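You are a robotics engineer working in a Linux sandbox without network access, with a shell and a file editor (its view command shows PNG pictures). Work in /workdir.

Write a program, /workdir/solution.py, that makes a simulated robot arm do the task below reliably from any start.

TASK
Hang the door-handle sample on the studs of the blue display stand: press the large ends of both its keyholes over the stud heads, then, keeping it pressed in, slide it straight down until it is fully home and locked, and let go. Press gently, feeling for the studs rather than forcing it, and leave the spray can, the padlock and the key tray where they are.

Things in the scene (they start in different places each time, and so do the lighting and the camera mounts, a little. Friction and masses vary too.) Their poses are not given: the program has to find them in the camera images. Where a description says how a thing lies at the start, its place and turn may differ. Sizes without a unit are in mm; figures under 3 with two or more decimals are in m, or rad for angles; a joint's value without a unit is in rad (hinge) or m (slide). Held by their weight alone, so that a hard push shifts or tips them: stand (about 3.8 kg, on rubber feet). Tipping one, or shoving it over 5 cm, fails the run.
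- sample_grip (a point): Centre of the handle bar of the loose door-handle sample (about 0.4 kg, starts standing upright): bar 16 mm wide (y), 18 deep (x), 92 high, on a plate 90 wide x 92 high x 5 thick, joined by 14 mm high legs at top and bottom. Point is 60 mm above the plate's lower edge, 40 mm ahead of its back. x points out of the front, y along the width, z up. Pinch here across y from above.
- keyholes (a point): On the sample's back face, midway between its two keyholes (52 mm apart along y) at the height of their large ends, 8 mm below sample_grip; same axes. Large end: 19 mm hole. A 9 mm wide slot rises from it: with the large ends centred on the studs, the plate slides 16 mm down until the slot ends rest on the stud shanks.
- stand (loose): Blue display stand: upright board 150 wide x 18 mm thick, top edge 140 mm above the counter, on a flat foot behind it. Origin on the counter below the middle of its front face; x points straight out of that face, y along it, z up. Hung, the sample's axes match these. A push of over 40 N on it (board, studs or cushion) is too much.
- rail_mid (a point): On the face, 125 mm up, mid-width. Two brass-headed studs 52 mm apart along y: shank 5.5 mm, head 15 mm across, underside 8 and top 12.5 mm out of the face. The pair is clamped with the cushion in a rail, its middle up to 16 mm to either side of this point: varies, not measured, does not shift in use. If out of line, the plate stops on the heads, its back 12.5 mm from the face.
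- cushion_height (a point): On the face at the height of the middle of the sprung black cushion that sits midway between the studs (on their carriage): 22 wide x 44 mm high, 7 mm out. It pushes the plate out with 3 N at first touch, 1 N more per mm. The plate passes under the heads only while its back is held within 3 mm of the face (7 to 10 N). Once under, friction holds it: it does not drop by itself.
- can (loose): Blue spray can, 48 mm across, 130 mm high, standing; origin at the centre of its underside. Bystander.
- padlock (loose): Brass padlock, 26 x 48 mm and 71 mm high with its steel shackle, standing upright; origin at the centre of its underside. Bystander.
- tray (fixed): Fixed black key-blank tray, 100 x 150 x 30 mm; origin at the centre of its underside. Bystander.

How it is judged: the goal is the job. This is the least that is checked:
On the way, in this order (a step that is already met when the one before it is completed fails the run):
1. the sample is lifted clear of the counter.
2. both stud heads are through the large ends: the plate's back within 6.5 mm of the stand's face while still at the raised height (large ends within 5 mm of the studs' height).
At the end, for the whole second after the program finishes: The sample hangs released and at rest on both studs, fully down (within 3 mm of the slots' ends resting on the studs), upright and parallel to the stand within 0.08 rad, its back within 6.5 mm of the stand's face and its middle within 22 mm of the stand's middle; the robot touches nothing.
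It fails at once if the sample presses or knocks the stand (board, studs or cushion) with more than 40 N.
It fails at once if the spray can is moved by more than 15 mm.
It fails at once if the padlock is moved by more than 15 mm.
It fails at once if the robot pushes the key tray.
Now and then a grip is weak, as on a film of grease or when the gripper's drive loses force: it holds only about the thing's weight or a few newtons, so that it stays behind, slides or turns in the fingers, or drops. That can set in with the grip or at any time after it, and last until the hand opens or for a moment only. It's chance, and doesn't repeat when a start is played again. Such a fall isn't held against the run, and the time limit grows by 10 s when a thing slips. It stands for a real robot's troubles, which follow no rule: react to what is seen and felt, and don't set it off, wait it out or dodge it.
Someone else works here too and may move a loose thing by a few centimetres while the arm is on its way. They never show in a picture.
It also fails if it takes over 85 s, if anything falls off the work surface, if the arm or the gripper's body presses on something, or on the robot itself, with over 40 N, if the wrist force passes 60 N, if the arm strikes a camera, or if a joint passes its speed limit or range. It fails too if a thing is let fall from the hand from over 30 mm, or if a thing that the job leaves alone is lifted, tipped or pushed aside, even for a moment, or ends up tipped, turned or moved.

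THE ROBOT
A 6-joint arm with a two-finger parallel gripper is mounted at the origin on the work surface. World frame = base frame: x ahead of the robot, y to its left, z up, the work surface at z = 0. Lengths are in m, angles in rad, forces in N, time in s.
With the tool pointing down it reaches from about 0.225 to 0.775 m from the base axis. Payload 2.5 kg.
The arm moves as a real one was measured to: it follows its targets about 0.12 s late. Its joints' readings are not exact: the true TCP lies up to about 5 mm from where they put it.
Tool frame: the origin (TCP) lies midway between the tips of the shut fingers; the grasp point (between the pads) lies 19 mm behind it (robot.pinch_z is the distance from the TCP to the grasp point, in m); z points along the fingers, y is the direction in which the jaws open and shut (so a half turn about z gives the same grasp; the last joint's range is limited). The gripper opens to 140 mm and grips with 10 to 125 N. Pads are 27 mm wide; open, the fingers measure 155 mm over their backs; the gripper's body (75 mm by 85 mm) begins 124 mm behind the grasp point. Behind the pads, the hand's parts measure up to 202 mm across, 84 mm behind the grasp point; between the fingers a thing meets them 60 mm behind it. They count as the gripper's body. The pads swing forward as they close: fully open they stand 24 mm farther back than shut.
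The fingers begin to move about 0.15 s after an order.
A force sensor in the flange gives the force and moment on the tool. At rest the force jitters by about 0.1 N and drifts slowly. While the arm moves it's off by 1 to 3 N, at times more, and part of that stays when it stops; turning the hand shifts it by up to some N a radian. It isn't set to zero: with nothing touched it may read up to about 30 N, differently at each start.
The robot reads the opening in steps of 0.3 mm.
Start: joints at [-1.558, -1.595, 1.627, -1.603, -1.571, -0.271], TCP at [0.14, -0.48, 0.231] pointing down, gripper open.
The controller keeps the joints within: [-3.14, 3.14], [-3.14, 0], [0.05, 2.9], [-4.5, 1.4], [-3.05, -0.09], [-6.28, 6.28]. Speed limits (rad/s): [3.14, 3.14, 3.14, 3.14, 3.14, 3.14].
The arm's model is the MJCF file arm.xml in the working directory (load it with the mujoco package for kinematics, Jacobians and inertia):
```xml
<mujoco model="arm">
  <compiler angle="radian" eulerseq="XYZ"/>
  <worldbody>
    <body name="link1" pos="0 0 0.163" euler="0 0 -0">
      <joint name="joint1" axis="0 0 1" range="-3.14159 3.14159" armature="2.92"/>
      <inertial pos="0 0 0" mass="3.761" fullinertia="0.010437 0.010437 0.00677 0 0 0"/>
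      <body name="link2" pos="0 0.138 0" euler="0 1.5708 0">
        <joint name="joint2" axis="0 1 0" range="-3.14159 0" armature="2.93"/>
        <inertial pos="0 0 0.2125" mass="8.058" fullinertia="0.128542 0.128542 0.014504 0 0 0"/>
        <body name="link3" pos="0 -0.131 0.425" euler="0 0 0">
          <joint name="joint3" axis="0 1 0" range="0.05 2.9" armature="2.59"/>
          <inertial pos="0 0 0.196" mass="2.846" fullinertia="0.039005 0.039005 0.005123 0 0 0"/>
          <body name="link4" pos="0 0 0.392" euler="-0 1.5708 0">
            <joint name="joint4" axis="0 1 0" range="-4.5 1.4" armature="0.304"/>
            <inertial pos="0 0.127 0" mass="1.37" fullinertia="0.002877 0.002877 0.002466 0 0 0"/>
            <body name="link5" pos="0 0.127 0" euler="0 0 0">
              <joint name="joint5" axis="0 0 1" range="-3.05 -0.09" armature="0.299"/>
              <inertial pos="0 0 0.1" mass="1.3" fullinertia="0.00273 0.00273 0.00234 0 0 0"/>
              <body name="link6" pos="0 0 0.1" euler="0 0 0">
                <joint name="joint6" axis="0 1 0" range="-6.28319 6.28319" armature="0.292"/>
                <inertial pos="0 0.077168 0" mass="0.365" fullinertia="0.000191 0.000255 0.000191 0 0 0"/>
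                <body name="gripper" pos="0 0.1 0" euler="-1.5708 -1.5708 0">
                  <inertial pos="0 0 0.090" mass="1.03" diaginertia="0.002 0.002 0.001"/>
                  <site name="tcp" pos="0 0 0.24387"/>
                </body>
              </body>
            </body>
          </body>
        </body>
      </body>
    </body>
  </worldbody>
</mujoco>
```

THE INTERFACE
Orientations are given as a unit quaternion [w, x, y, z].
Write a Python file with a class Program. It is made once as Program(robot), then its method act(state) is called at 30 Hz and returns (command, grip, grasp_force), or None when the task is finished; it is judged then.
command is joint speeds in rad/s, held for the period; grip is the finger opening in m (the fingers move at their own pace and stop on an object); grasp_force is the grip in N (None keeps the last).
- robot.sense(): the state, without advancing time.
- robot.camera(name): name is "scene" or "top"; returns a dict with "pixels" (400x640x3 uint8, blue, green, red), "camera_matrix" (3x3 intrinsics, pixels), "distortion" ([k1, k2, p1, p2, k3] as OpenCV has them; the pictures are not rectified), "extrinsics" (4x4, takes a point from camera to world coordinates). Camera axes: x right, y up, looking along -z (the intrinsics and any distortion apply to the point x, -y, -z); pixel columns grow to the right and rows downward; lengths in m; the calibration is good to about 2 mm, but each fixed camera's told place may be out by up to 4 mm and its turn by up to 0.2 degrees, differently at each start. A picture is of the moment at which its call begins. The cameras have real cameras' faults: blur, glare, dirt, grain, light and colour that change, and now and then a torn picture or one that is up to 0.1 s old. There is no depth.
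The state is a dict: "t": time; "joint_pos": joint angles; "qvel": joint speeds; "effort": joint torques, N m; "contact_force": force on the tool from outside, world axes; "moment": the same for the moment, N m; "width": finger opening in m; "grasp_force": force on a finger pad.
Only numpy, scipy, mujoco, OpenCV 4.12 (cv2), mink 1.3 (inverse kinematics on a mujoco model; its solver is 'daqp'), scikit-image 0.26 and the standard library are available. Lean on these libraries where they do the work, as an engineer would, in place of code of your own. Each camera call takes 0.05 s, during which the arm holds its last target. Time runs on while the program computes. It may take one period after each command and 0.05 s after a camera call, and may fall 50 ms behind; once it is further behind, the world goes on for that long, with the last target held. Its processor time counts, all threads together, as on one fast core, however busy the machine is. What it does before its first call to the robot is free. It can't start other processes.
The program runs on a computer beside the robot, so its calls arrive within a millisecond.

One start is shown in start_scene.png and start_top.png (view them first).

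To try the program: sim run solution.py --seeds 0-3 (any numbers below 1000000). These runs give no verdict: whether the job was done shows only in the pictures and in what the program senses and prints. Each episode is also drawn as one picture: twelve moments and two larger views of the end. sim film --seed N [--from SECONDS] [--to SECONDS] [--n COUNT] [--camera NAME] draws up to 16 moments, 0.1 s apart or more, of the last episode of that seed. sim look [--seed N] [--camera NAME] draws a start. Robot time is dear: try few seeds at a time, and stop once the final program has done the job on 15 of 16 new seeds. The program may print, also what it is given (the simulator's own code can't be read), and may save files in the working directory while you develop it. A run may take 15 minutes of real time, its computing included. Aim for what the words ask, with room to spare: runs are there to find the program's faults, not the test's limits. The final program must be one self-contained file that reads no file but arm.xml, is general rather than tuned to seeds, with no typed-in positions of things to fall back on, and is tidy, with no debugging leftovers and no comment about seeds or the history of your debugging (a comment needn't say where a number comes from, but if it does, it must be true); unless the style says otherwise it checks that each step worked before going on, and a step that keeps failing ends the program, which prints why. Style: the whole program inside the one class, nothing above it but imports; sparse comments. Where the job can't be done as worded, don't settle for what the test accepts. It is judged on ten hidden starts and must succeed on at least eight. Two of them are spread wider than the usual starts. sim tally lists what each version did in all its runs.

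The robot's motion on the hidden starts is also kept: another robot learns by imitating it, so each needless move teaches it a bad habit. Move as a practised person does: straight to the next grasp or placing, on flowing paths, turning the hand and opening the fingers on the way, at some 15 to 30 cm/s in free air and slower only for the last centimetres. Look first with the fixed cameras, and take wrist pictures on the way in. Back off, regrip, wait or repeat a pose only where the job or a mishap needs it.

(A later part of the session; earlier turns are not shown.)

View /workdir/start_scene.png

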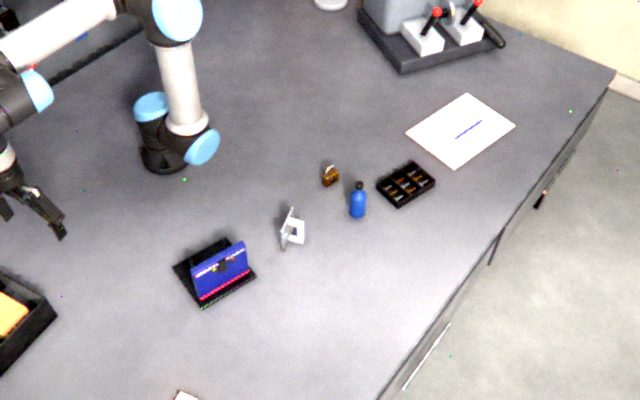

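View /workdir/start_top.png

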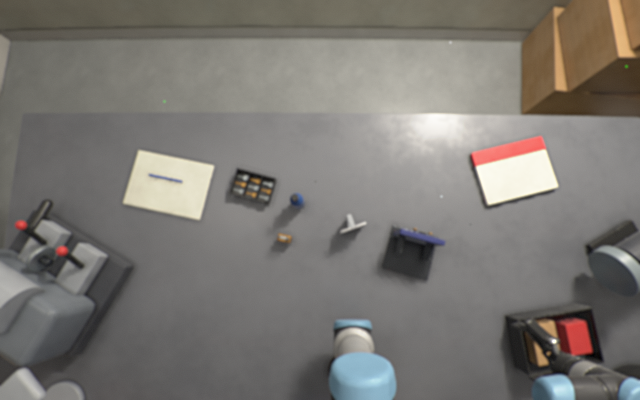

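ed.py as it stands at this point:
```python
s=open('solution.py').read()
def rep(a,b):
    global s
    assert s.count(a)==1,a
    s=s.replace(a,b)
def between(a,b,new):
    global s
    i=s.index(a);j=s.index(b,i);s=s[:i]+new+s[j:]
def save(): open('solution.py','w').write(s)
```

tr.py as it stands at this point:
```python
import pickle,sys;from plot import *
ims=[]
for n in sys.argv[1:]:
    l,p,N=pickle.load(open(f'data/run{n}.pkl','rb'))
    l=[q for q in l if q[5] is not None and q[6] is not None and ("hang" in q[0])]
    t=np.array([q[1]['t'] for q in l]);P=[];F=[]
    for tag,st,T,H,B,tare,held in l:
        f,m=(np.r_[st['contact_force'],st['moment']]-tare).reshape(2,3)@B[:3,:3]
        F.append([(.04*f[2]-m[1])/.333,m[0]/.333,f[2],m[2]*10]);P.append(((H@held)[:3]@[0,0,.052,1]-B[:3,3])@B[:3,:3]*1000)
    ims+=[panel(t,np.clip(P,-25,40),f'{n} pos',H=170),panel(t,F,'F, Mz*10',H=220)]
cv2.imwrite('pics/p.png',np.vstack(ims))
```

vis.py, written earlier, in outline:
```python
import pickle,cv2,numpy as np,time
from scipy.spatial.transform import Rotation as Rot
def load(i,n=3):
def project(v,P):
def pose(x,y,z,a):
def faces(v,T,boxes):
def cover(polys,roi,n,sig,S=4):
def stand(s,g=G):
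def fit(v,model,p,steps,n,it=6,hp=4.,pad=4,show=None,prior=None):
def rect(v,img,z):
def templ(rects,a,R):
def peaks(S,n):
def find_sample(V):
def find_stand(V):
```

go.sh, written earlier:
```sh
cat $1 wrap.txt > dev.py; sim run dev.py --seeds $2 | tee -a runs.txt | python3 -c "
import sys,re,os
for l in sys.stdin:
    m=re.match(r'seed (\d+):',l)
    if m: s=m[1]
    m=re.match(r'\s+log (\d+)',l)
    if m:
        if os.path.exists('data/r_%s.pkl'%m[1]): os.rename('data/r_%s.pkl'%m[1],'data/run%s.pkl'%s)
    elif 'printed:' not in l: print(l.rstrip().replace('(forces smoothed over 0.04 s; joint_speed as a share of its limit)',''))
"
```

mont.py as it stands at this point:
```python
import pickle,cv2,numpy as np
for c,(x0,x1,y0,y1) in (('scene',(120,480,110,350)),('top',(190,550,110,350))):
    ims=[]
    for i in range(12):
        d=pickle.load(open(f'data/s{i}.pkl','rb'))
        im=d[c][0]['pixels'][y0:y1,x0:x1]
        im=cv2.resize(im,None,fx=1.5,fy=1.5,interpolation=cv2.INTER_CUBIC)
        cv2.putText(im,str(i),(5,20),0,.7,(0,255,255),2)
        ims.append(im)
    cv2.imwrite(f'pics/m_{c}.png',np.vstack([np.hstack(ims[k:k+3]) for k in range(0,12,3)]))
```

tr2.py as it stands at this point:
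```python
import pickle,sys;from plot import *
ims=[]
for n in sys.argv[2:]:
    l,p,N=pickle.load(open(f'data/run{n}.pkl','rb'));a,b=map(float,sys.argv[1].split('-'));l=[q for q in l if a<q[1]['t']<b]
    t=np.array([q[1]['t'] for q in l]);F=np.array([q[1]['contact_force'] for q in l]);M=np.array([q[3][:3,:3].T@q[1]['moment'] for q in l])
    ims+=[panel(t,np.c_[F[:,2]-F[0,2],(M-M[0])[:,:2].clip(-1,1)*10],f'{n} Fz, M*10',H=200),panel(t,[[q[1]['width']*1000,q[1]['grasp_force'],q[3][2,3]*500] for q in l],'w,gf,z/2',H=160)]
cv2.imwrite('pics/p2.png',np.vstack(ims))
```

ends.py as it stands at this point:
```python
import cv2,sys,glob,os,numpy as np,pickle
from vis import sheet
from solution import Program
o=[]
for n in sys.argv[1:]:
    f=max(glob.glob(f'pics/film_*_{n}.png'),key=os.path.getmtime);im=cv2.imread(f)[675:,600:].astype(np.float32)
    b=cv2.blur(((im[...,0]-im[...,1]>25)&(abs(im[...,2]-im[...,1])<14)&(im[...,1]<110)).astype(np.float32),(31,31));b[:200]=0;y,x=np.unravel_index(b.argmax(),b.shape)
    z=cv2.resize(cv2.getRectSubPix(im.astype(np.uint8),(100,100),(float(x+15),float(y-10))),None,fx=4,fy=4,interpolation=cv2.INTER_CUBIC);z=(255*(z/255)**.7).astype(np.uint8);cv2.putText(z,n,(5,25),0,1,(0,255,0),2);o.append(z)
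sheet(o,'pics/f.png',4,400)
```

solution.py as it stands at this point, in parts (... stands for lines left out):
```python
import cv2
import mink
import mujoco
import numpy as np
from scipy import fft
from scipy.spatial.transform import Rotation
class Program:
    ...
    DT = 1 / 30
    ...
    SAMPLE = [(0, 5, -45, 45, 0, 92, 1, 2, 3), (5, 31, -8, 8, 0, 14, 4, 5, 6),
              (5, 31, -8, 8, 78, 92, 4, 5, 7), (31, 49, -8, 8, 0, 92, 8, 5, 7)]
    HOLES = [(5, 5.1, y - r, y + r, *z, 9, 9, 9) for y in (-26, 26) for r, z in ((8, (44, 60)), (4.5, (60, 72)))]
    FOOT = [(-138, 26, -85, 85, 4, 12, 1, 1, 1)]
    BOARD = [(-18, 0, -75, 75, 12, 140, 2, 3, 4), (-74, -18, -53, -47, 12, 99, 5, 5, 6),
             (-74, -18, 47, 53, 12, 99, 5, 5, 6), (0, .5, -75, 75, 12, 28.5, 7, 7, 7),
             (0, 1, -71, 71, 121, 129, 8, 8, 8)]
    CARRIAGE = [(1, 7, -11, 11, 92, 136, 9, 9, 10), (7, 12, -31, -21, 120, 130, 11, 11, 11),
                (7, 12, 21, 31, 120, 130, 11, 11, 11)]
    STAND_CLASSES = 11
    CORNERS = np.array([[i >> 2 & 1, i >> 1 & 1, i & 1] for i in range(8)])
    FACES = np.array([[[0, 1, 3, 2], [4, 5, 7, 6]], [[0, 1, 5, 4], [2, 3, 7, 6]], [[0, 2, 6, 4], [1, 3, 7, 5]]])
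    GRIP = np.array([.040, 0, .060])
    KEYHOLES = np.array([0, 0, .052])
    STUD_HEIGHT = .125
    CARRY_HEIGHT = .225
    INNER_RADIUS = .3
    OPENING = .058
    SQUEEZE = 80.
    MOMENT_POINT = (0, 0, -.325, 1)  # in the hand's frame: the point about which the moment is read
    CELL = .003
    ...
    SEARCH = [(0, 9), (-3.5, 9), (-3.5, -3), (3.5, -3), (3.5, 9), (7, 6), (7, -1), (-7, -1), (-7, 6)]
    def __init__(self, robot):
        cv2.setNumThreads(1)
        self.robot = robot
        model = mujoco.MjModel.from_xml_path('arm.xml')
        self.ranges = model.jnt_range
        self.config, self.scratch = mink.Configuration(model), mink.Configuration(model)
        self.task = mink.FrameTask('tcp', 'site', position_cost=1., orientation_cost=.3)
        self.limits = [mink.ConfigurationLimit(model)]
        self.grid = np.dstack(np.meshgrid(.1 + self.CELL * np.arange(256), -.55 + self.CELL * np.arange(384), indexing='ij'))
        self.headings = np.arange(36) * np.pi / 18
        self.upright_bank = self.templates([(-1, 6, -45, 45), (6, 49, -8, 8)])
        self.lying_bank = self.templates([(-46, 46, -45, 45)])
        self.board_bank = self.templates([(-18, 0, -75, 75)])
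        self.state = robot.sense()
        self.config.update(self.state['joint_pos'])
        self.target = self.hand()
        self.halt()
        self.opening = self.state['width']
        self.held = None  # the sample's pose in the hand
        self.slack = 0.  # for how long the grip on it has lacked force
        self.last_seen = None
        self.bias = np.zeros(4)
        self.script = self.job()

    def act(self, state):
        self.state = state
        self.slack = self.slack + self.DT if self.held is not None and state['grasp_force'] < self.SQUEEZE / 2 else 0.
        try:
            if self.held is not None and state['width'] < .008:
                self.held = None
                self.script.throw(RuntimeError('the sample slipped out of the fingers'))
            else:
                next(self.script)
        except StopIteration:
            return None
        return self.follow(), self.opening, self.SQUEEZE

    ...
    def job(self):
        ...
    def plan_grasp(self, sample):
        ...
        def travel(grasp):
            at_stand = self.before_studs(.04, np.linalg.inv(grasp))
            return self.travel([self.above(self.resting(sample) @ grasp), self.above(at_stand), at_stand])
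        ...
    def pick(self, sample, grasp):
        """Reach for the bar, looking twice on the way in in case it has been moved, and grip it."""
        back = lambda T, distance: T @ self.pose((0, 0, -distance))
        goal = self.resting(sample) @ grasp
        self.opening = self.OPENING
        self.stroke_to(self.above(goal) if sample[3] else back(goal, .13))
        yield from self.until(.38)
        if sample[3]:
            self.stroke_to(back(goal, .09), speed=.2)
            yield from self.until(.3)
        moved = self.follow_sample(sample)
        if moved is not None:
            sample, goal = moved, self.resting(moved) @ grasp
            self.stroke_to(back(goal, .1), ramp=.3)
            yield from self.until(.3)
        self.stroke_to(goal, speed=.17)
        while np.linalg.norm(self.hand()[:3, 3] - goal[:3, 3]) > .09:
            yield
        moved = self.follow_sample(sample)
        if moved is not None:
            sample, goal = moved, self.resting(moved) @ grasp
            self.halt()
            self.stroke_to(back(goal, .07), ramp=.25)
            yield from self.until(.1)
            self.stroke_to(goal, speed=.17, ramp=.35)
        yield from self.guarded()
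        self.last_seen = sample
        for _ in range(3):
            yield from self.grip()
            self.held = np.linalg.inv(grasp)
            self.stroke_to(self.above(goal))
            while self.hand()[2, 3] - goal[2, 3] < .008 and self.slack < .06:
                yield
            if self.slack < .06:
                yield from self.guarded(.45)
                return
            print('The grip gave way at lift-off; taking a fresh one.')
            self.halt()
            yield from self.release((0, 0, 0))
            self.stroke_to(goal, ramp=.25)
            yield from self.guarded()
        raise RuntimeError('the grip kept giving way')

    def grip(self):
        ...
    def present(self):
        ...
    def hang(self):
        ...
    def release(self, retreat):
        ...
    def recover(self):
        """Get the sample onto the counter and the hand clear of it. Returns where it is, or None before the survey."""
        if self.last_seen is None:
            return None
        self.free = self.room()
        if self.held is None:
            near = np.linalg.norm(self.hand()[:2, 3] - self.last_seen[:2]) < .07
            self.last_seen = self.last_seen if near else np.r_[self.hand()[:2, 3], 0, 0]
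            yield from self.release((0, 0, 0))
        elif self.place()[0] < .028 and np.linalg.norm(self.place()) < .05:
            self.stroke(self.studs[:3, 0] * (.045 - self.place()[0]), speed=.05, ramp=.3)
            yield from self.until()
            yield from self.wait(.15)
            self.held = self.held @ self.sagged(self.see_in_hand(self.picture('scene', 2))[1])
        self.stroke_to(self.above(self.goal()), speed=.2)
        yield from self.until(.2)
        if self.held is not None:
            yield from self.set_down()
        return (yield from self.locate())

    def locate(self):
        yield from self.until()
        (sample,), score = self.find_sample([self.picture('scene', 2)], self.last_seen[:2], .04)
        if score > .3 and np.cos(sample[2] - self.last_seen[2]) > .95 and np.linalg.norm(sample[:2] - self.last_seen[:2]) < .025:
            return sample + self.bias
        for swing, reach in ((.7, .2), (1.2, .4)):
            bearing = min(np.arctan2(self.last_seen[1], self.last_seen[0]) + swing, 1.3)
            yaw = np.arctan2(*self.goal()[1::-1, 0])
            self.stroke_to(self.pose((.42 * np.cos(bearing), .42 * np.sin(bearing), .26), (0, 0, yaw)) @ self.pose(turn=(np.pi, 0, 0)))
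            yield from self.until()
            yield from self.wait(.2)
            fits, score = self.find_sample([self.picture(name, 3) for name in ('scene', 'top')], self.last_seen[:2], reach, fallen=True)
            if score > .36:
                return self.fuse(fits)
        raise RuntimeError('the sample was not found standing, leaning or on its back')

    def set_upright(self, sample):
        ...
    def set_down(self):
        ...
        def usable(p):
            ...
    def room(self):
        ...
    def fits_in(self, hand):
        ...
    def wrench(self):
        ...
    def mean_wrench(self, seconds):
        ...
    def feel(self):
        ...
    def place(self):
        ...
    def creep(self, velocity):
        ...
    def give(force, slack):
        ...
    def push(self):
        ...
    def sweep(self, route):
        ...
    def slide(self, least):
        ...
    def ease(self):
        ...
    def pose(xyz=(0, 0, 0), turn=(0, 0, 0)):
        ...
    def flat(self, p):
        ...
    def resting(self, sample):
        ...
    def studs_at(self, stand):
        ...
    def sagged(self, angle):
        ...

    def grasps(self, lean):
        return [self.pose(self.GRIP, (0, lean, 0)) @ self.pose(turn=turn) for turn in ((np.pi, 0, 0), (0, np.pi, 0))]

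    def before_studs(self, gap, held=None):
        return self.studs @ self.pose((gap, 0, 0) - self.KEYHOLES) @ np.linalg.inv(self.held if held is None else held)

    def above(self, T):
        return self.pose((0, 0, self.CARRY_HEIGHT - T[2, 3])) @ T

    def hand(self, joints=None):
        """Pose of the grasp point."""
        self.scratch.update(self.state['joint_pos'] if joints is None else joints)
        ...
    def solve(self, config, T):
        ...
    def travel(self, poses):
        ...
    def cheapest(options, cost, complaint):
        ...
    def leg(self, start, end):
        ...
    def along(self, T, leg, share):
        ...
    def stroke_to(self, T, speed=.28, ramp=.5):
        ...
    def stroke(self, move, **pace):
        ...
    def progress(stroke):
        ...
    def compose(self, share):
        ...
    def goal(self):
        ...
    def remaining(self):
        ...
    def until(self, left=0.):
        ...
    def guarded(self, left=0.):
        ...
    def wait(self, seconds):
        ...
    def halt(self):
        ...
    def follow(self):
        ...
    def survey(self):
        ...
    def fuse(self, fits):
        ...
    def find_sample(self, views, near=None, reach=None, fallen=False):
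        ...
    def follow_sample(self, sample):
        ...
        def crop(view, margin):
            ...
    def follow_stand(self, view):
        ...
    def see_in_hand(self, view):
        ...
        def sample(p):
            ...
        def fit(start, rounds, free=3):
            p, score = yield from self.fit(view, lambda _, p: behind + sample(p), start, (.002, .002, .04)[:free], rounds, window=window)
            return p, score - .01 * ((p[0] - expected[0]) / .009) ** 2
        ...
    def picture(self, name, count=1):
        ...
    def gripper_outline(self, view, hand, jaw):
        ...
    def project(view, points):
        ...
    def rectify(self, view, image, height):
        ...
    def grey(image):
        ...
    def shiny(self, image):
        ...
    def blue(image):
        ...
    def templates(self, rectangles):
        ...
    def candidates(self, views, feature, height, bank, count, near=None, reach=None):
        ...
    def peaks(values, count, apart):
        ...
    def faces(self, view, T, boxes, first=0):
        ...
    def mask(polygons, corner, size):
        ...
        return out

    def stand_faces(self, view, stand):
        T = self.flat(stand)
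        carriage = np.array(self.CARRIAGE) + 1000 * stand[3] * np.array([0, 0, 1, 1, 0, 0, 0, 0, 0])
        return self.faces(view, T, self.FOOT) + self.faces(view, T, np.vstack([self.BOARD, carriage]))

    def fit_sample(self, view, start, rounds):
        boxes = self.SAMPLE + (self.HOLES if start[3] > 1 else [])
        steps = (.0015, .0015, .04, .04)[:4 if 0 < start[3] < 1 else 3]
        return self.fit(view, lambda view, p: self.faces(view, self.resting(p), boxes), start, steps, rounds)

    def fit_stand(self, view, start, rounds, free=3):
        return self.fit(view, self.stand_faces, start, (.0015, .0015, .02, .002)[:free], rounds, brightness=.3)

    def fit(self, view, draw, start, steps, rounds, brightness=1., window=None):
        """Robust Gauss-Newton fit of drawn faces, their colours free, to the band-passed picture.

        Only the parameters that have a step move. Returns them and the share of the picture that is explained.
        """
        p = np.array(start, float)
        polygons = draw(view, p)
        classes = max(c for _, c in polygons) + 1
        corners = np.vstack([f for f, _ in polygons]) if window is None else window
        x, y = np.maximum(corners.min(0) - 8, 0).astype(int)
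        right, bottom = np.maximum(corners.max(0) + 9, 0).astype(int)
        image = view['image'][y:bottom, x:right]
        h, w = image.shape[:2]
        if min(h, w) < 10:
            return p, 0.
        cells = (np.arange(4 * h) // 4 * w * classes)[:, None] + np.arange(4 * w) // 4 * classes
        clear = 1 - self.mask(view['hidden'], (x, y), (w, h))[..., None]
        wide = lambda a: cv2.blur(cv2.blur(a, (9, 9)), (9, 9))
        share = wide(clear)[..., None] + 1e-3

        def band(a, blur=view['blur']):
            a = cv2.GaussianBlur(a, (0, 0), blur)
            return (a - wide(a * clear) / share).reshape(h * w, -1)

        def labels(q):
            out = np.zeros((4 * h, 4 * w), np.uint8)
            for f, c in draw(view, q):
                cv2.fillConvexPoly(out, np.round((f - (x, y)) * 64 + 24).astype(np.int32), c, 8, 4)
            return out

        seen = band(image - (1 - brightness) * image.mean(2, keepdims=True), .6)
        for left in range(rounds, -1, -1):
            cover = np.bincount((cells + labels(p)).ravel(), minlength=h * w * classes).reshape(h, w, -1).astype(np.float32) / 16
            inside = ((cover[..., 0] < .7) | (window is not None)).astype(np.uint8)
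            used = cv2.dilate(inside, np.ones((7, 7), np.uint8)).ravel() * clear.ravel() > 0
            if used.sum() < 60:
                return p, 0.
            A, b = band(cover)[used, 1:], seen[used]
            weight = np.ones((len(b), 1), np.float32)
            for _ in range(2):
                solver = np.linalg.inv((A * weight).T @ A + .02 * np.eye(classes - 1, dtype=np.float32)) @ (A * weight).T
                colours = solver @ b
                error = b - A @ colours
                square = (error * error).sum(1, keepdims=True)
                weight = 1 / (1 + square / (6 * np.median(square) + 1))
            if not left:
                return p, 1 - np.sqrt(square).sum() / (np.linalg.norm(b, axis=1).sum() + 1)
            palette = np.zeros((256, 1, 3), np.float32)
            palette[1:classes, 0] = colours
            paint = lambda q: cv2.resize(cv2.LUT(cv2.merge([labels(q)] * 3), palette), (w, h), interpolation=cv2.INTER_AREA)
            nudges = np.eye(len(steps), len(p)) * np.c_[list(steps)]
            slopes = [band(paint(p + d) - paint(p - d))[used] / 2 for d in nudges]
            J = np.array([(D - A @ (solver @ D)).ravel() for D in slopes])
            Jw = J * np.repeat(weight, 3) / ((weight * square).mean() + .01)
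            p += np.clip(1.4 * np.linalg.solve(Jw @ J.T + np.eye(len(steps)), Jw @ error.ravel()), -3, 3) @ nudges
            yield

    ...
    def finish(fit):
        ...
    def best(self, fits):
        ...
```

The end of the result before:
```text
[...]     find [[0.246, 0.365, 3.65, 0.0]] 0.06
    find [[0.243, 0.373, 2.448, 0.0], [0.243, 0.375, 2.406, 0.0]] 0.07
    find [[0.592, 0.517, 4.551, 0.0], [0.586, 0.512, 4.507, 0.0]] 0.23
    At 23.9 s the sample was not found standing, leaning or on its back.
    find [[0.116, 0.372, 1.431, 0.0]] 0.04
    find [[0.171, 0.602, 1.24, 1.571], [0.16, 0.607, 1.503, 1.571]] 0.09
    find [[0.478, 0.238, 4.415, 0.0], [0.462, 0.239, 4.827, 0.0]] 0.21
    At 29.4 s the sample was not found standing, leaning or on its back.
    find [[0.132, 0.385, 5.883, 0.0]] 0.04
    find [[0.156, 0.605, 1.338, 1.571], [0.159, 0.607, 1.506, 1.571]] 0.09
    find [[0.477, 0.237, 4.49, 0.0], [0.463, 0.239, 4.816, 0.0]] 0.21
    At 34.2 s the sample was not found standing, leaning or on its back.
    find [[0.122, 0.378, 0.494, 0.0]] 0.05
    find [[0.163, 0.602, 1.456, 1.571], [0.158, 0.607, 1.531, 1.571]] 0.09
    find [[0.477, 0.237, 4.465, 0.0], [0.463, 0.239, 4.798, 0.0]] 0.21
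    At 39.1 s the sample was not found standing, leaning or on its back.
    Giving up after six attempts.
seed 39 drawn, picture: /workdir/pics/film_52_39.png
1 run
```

```bash
cd /workdir; python3 - <<'E'
from ed import *
rep("""            near = np.linalg.norm(self.hand()[:2, 3] - self.last_seen[:2]) < .07
            self.last_seen = self.last_seen if near else np.r_[self.hand()[:2, 3], 0, 0]
""","")
rep("""                self.held = None
                self.script.throw""","""                self.held = None
                if np.linalg.norm(self.hand()[:2, 3] - self.last_seen[:2]) > .08:
                    self.last_seen = np.r_[self.hand()[:2, 3], 0, 0]
                self.script.throw""")
rep("""            self.stroke_to(self.above(goal))
            while""","""            x, y = (np.linalg.inv(self.studs) @ goal)[:2, 3]
            if 0 < x < .1 and abs(y) < .12:
                self.stroke(self.studs[:3, :3] @ (.035, 0, .01), ramp=.35)  # out from under the studs
                yield from self.guarded(.25)
            self.stroke_to(self.above(self.goal()))
            while""")
rep("            if score > .36:\n","            if score > .28:\n")
save()
E
python3 - <<'E'
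s=open('/workdir/inj.py').read();t=s[s.index('_B0=Program'):].replace("yield from s.release((0,0,0));","s.last_seen=np.r_[s.hand()[:2,3],0,0];yield from s.release((0,0,0));")
open('/workdir/inj.py','w').write(open('/workdir/solution.py').read()+'\n'+t)
E
bash go.sh inj.py 39-40; python3 ends.py 36 37 38 39 40; python3 tr.py 36 37 38
```

View /workdir/pics/p.png

```text
seed 39: ran (40.95 s, 1.85 s of it while the program computed)
  peaks : {'wrist_N': 12.58, 'joint_speed': 0.61}
    find [[0.692, 0.179, 4.665, 0.0], [0.684, 0.179, 4.655, 0.0]] 0.61
    mode D
    inhand [-0.2  0.7] 0.0 8.6
    At 12.1 s INJECTED.
    find [[0.553, -0.133, 5.812, 0.0]] 0.27
    find [[0.535, -0.121, 6.123, 0.588], [0.524, -0.121, 6.17, 0.396]] 0.33
    find [[0.559, -0.345, -0.001, 0.0]] 0.59
    inhand [5.6 0.7] 0.0 33.4
    push True [-0.3  0.  -0. ] 36.2
    slide True [  0.1  -0.1 -16.4]
    The sample is hung.
seed 40: ran (51.18 s, 13.0 s of it while the program computed)
  peaks : {'wrist_N': 5.73, 'joint_speed': 0.49}
    find [[0.404, 0.3, 5.051, 0.0], [0.402, 0.288, 5.036, 0.0]] 0.55
    mode D
    inhand [-4.8  4.7] 0.0 9.3
    At 12.8 s INJECTED.
    find [[0.597, -0.235, 4.197, 0.0]] 0.22
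    find [[0.57, -0.227, 5.983, 0.458], [0.568, -0.23, 6.003, 0.307]] 0.27
    find [[0.571, -0.227, 5.984, 0.469], [0.566, -0.229, 5.981, 0.283]] 0.28
    At 19.2 s the sample was not found standing, leaning or on its back.
    find [[0.597, -0.235, 4.201, 0.0]] 0.22
    find [[0.57, -0.227, 5.984, 0.458], [0.569, -0.23, 6.005, 0.312]] 0.27
    find [[0.57, -0.227, 5.983, 0.469], [0.568, -0.23, 5.991, 0.306]] 0.28
    At 25.2 s the sample was not found standing, leaning or on its back.
    find [[0.598, -0.236, 4.195, 0.0]] 0.23
    find [[0.57, -0.227, 5.985, 0.459], [0.568, -0.229, 5.985, 0.299]] 0.28
    find [[0.57, -0.227, 5.984, 0.466], [0.566, -0.229, 5.989, 0.276]] 0.28
    At 32.8 s the sample was not found standing, leaning or on its back.
    find [[0.598, -0.236, 4.189, 0.0]] 0.22
    find [[0.571, -0.227, 5.98, 0.489], [0.568, -0.23, 5.994, 0.295]] 0.27
    find [[0.57, -0.227, 5.984, 0.453], [0.567, -0.229, 5.996, 0.288]] 0.27
    At 40.9 s the sample was not found standing, leaning or on its back.
    find [[0.597, -0.236, 4.197, 0.0]] 0.23
    find [[0.571, -0.227, 5.982, 0.479], [0.568, -0.23, 6.008, 0.311]] 0.27
    find [[0.571, -0.227, 5.983, 0.475], [0.568, -0.23, 6.005, 0.309]] 0.27
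    At 48.5 s the sample was not found standing, leaning or on its back.
    Giving up after six attempts.
seed 39 drawn, picture: /workdir/pics/film_54_39.png
seed 40 drawn, picture: /workdir/pics/film_54_40.png
2 run
```

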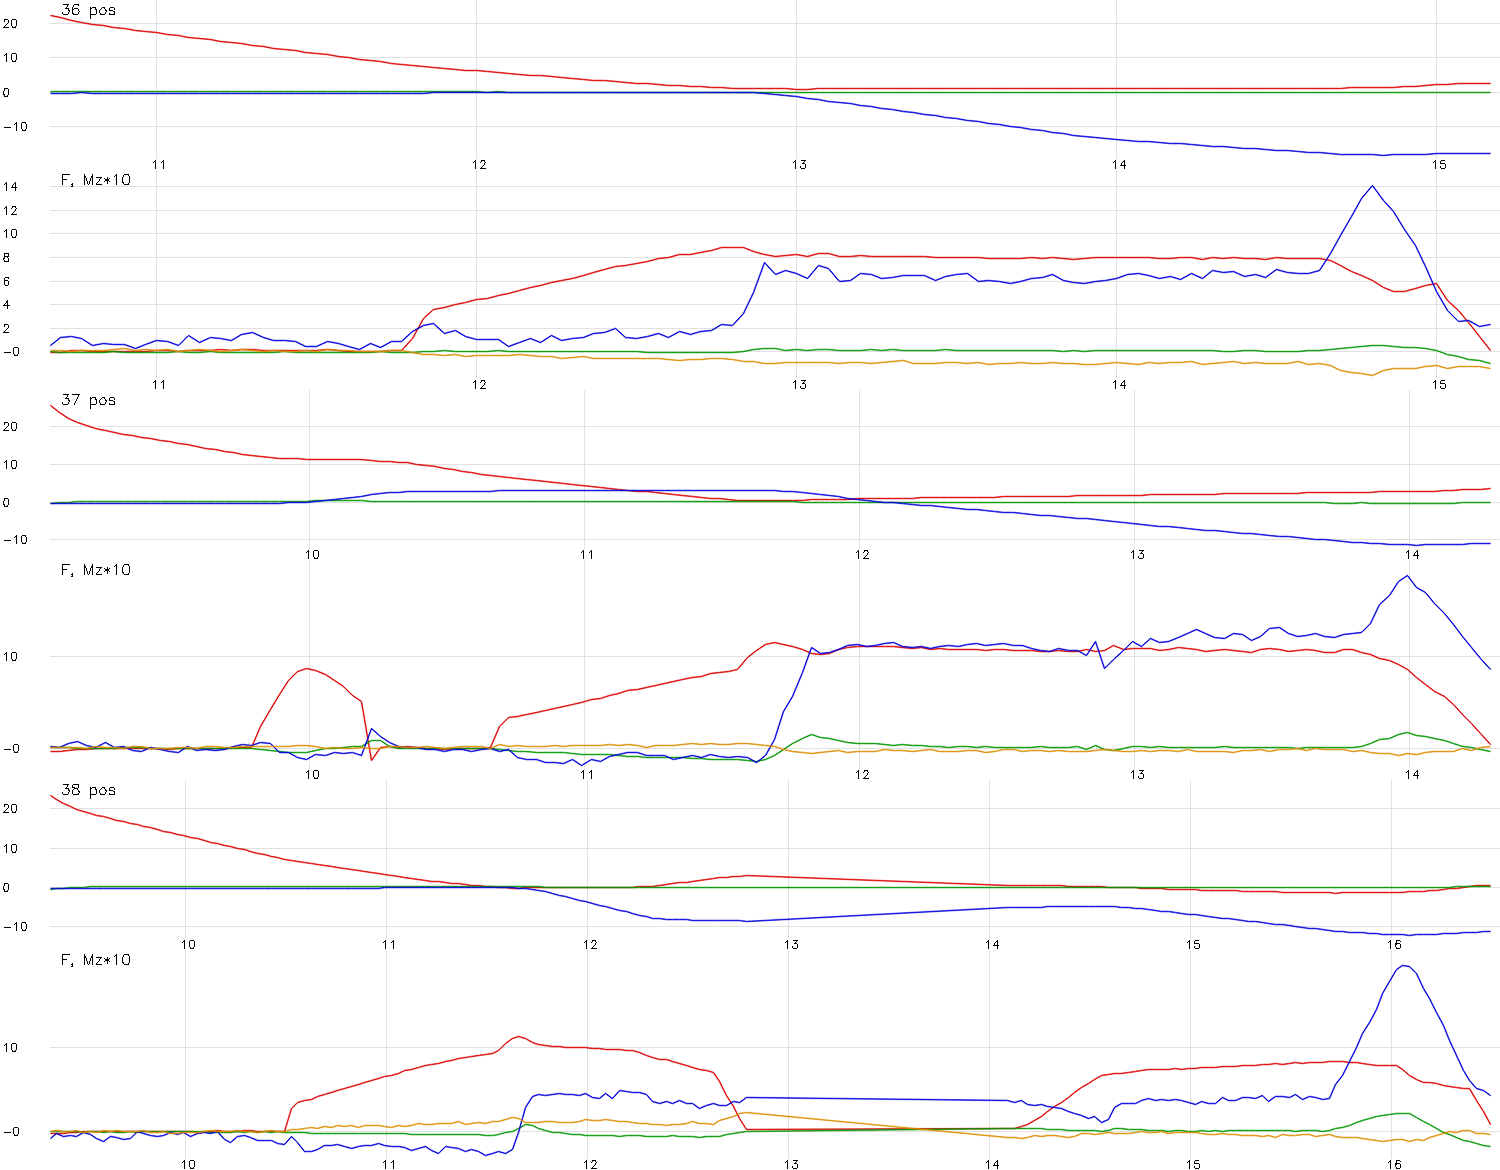

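```bash
cd /workdir; python3 - <<'E'
from ed import *
between("    def fit_sample","    def fit_stand",'''    def fit_sample(self, view, start, rounds):
        boxes = self.SAMPLE + (self.HOLES if start[3] > 1 else [])
        steps = (.0015, .0015, .04, .04)[:4 if 0 < start[3] < 1 else 3]
        sample = lambda p, first=0: self.faces(view, self.resting(p), boxes, first)
        if self.last_seen is None or not self.at_stand(self.resting(start)):
            return (yield from self.fit(view, sample, start, steps, rounds))
        behind, window = self.stand_faces(view, self.stand), np.vstack([f for f, _ in sample(start)])
        _, without = yield from self.fit(view, lambda p: behind, start, steps, 0, window=window)
        p, score = yield from self.fit(view, lambda p: behind + sample(p, self.STAND_CLASSES), start, steps, 2 * rounds, window=window)
        return p, (score - without) / (1 - without)

''')
rep("self.fit(view, self.stand_faces, start,","self.fit(view, lambda p: self.stand_faces(view, p), start,")
rep("lambda _, p: behind + sample(p)","lambda p: behind + sample(p)")
rep("polygons = draw(view, p)","polygons = draw(p)");rep("in draw(view, q):","in draw(q):")
rep("""            x, y = (np.linalg.inv(self.studs) @ goal)[:2, 3]
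            if 0 < x < .1 and abs(y) < .12:
""","""            if self.at_stand(goal):
""")
rep("    def above(self","""    def at_stand(self, T):
        x, y = (np.linalg.inv(self.studs) @ T)[:2, 3]
        return 0 < x < .1 and abs(y) < .12

    def above(self""")
rep("""            at_stand = self.before_studs(.04, np.linalg.inv(grasp))
            return self.travel([self.above(self.resting(sample) @ grasp), self.above(at_stand), at_stand])""","""            ready = self.before_studs(.04, np.linalg.inv(grasp))
            return self.travel([self.above(self.resting(sample) @ grasp), self.above(ready), ready])""")
save()
E
cat > t7.py <<'E'
import pickle,time,numpy as np,cv2,glob,sys
from solution import Program
from vis import sheet
np.set_printoptions(precision=3,suppress=True,linewidth=170)
class R:
    pinch_z=.0188
    def __init__(s,i): s.d=pickle.load(open(f'data/s{i}.pkl','rb'));s.n=0
    def sense(s): return s.d['st']
ims=[]
for n in (39,40):
    P=Program(R(0));l,p,N=pickle.load(open(f'data/run{n}.pkl','rb'))
    for q in p:q[3]['image']=q[3]['image'].astype(np.float32)
    P.picture=lambda name,c:p[name=='top'][3];P.survey()
    for i in [i for i in range(2,len(p)) if p[i][0]=='top'][:2]:
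        vs=[p[i-1][3],p[i][3]];near=(P.studs@[.07,0,0,1])[:2]
        o=P.fit_sample
        def fs(v,s,r):
            x=P.finish(o(v,s,r));print('      ',s,x[0],round(float(x[1]),2)) if x[1]>.13 else 0;return x;yield
        P.fit_sample=fs;t=time.time()
        f,sc=P.find_sample(vs,near,.2,True);print(n,f,round(sc,2),P.stand,time.time()-t);del P.fit_sample
        for v,q in zip(vs,f):
            c=P.project(v,(P.resting(q)@[0,0,.046,1])[:3]).astype(int);x,y=c-32
            z=cv2.resize(v['image'][y:y+64,x:x+64].astype(np.uint8),None,fx=5,fy=5,interpolation=cv2.INTER_CUBIC);ims.append(z.copy())
            for g,_ in P.faces(v,P.resting(q),P.SAMPLE): cv2.polylines(z,[((g-(x,y)+.5)*5).astype(np.int32)],True,(0,255,255))
            ims.append(z)
sheet(ims,'pics/f.png',4,320)
E
OMP_NUM_THREADS=1 python3 t7.py
```

View /workdir/pics/f.png

```text
       [ 0.493 -0.115  6.109  0.   ] [ 0.495 -0.119  6.167  0.   ] 0.19
       [ 0.493 -0.115  6.109  0.   ] [ 0.492 -0.118  6.169  0.   ] 0.2
       [ 0.553 -0.127  2.967  0.   ] [ 0.554 -0.136  2.67   0.   ] 0.14
       [ 0.553 -0.127  2.967  0.   ] [ 0.552 -0.121  3.155  0.   ] 0.17
       [ 0.532 -0.122  6.109  0.45 ] [ 0.536 -0.12   6.101  0.7  ] 0.38
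       [ 0.532 -0.122  6.109  0.45 ] [ 0.525 -0.121  6.171  0.427] 0.23
       [ 0.468 -0.164  4.363  1.571] [ 0.467 -0.163  4.544  1.571] 0.17
       [ 0.466 -0.026  4.712  1.571] [ 0.47  -0.018  4.77   1.571] 0.13
       [ 0.535 -0.099  6.109  1.571] [ 0.54  -0.112  5.939  1.571] 0.17
39 [array([ 0.536, -0.12 ,  6.101,  0.7  ]), array([ 0.525, -0.121,  6.171,  0.427])] 0.25 [ 0.484 -0.109  6.149  0.003] 2.8209011554718018
       [ 0.541 -0.22   5.934  0.   ] [ 0.539 -0.214  5.945  0.   ] 0.23
       [ 0.541 -0.22   5.934  0.   ] [ 0.542 -0.22   5.961  0.   ] 0.13
       [ 0.579 -0.234  5.934  0.45 ] [ 0.57  -0.226  5.963  0.555] 0.49
       [ 0.579 -0.234  5.934  0.45 ] [ 0.567 -0.229  5.942  0.286] 0.18
       [ 0.548 -0.159  1.222  1.571] [ 0.548 -0.164  1.144  1.571] 0.23
       [ 0.489 -0.186  2.793  1.571] [ 0.491 -0.185  2.73   1.571] 0.16
       [ 0.516 -0.245  4.363  1.571] [ 0.512 -0.248  4.311  1.571] 0.22
       [ 0.575 -0.218  5.934  1.571] [ 0.578 -0.223  5.866  1.571] 0.26
       [ 0.507 -0.272  4.363  1.571] [ 0.511 -0.279  4.393  1.571] 0.21
       [ 0.36  -0.198  2.793  1.571] [ 0.365 -0.196  2.722  1.571] 0.13
       [ 0.387 -0.257  4.363  1.571] [ 0.385 -0.253  4.399  1.571] 0.18
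       [ 0.419 -0.171  7.505  1.571] [ 0.413 -0.167  7.539  1.571] 0.18
40 [array([ 0.57 , -0.226,  5.963,  0.555]), array([ 0.567, -0.229,  5.942,  0.286])] 0.28 [ 0.523 -0.223 -0.304  0.007] 2.865234375
       [ 0.541 -0.22   5.934  0.   ] [ 0.538 -0.216  5.981  0.   ] 0.23
       [ 0.579 -0.234  5.934  0.45 ] [ 0.571 -0.226  5.963  0.562] 0.49
       [ 0.579 -0.234  5.934  0.45 ] [ 0.566 -0.228  5.925  0.29 ] 0.18
       [ 0.548 -0.159  1.222  1.571] [ 0.548 -0.164  1.152  1.571] 0.23
       [ 0.489 -0.186  2.793  1.571] [ 0.491 -0.186  2.733  1.571] 0.16
       [ 0.516 -0.245  4.363  1.571] [ 0.512 -0.249  4.317  1.571] 0.22
       [ 0.575 -0.218  5.934  1.571] [ 0.578 -0.223  5.869  1.571] 0.26
       [ 0.507 -0.272  4.363  1.571] [ 0.511 -0.279  4.399  1.571] 0.21
       [ 0.36  -0.198  2.793  1.571] [ 0.365 -0.197  2.734  1.571] 0.13
       [ 0.387 -0.257  4.363  1.571] [ 0.385 -0.253  4.398  1.571] 0.18
       [ 0.419 -0.171  7.505  1.571] [ 0.414 -0.166  7.536  1.571] 0.18
40 [array([ 0.571, -0.226,  5.963,  0.562]), array([ 0.566, -0.228,  5.925,  0.29 ])] 0.29 [ 0.523 -0.223 -0.304  0.007] 2.952134609222412
```

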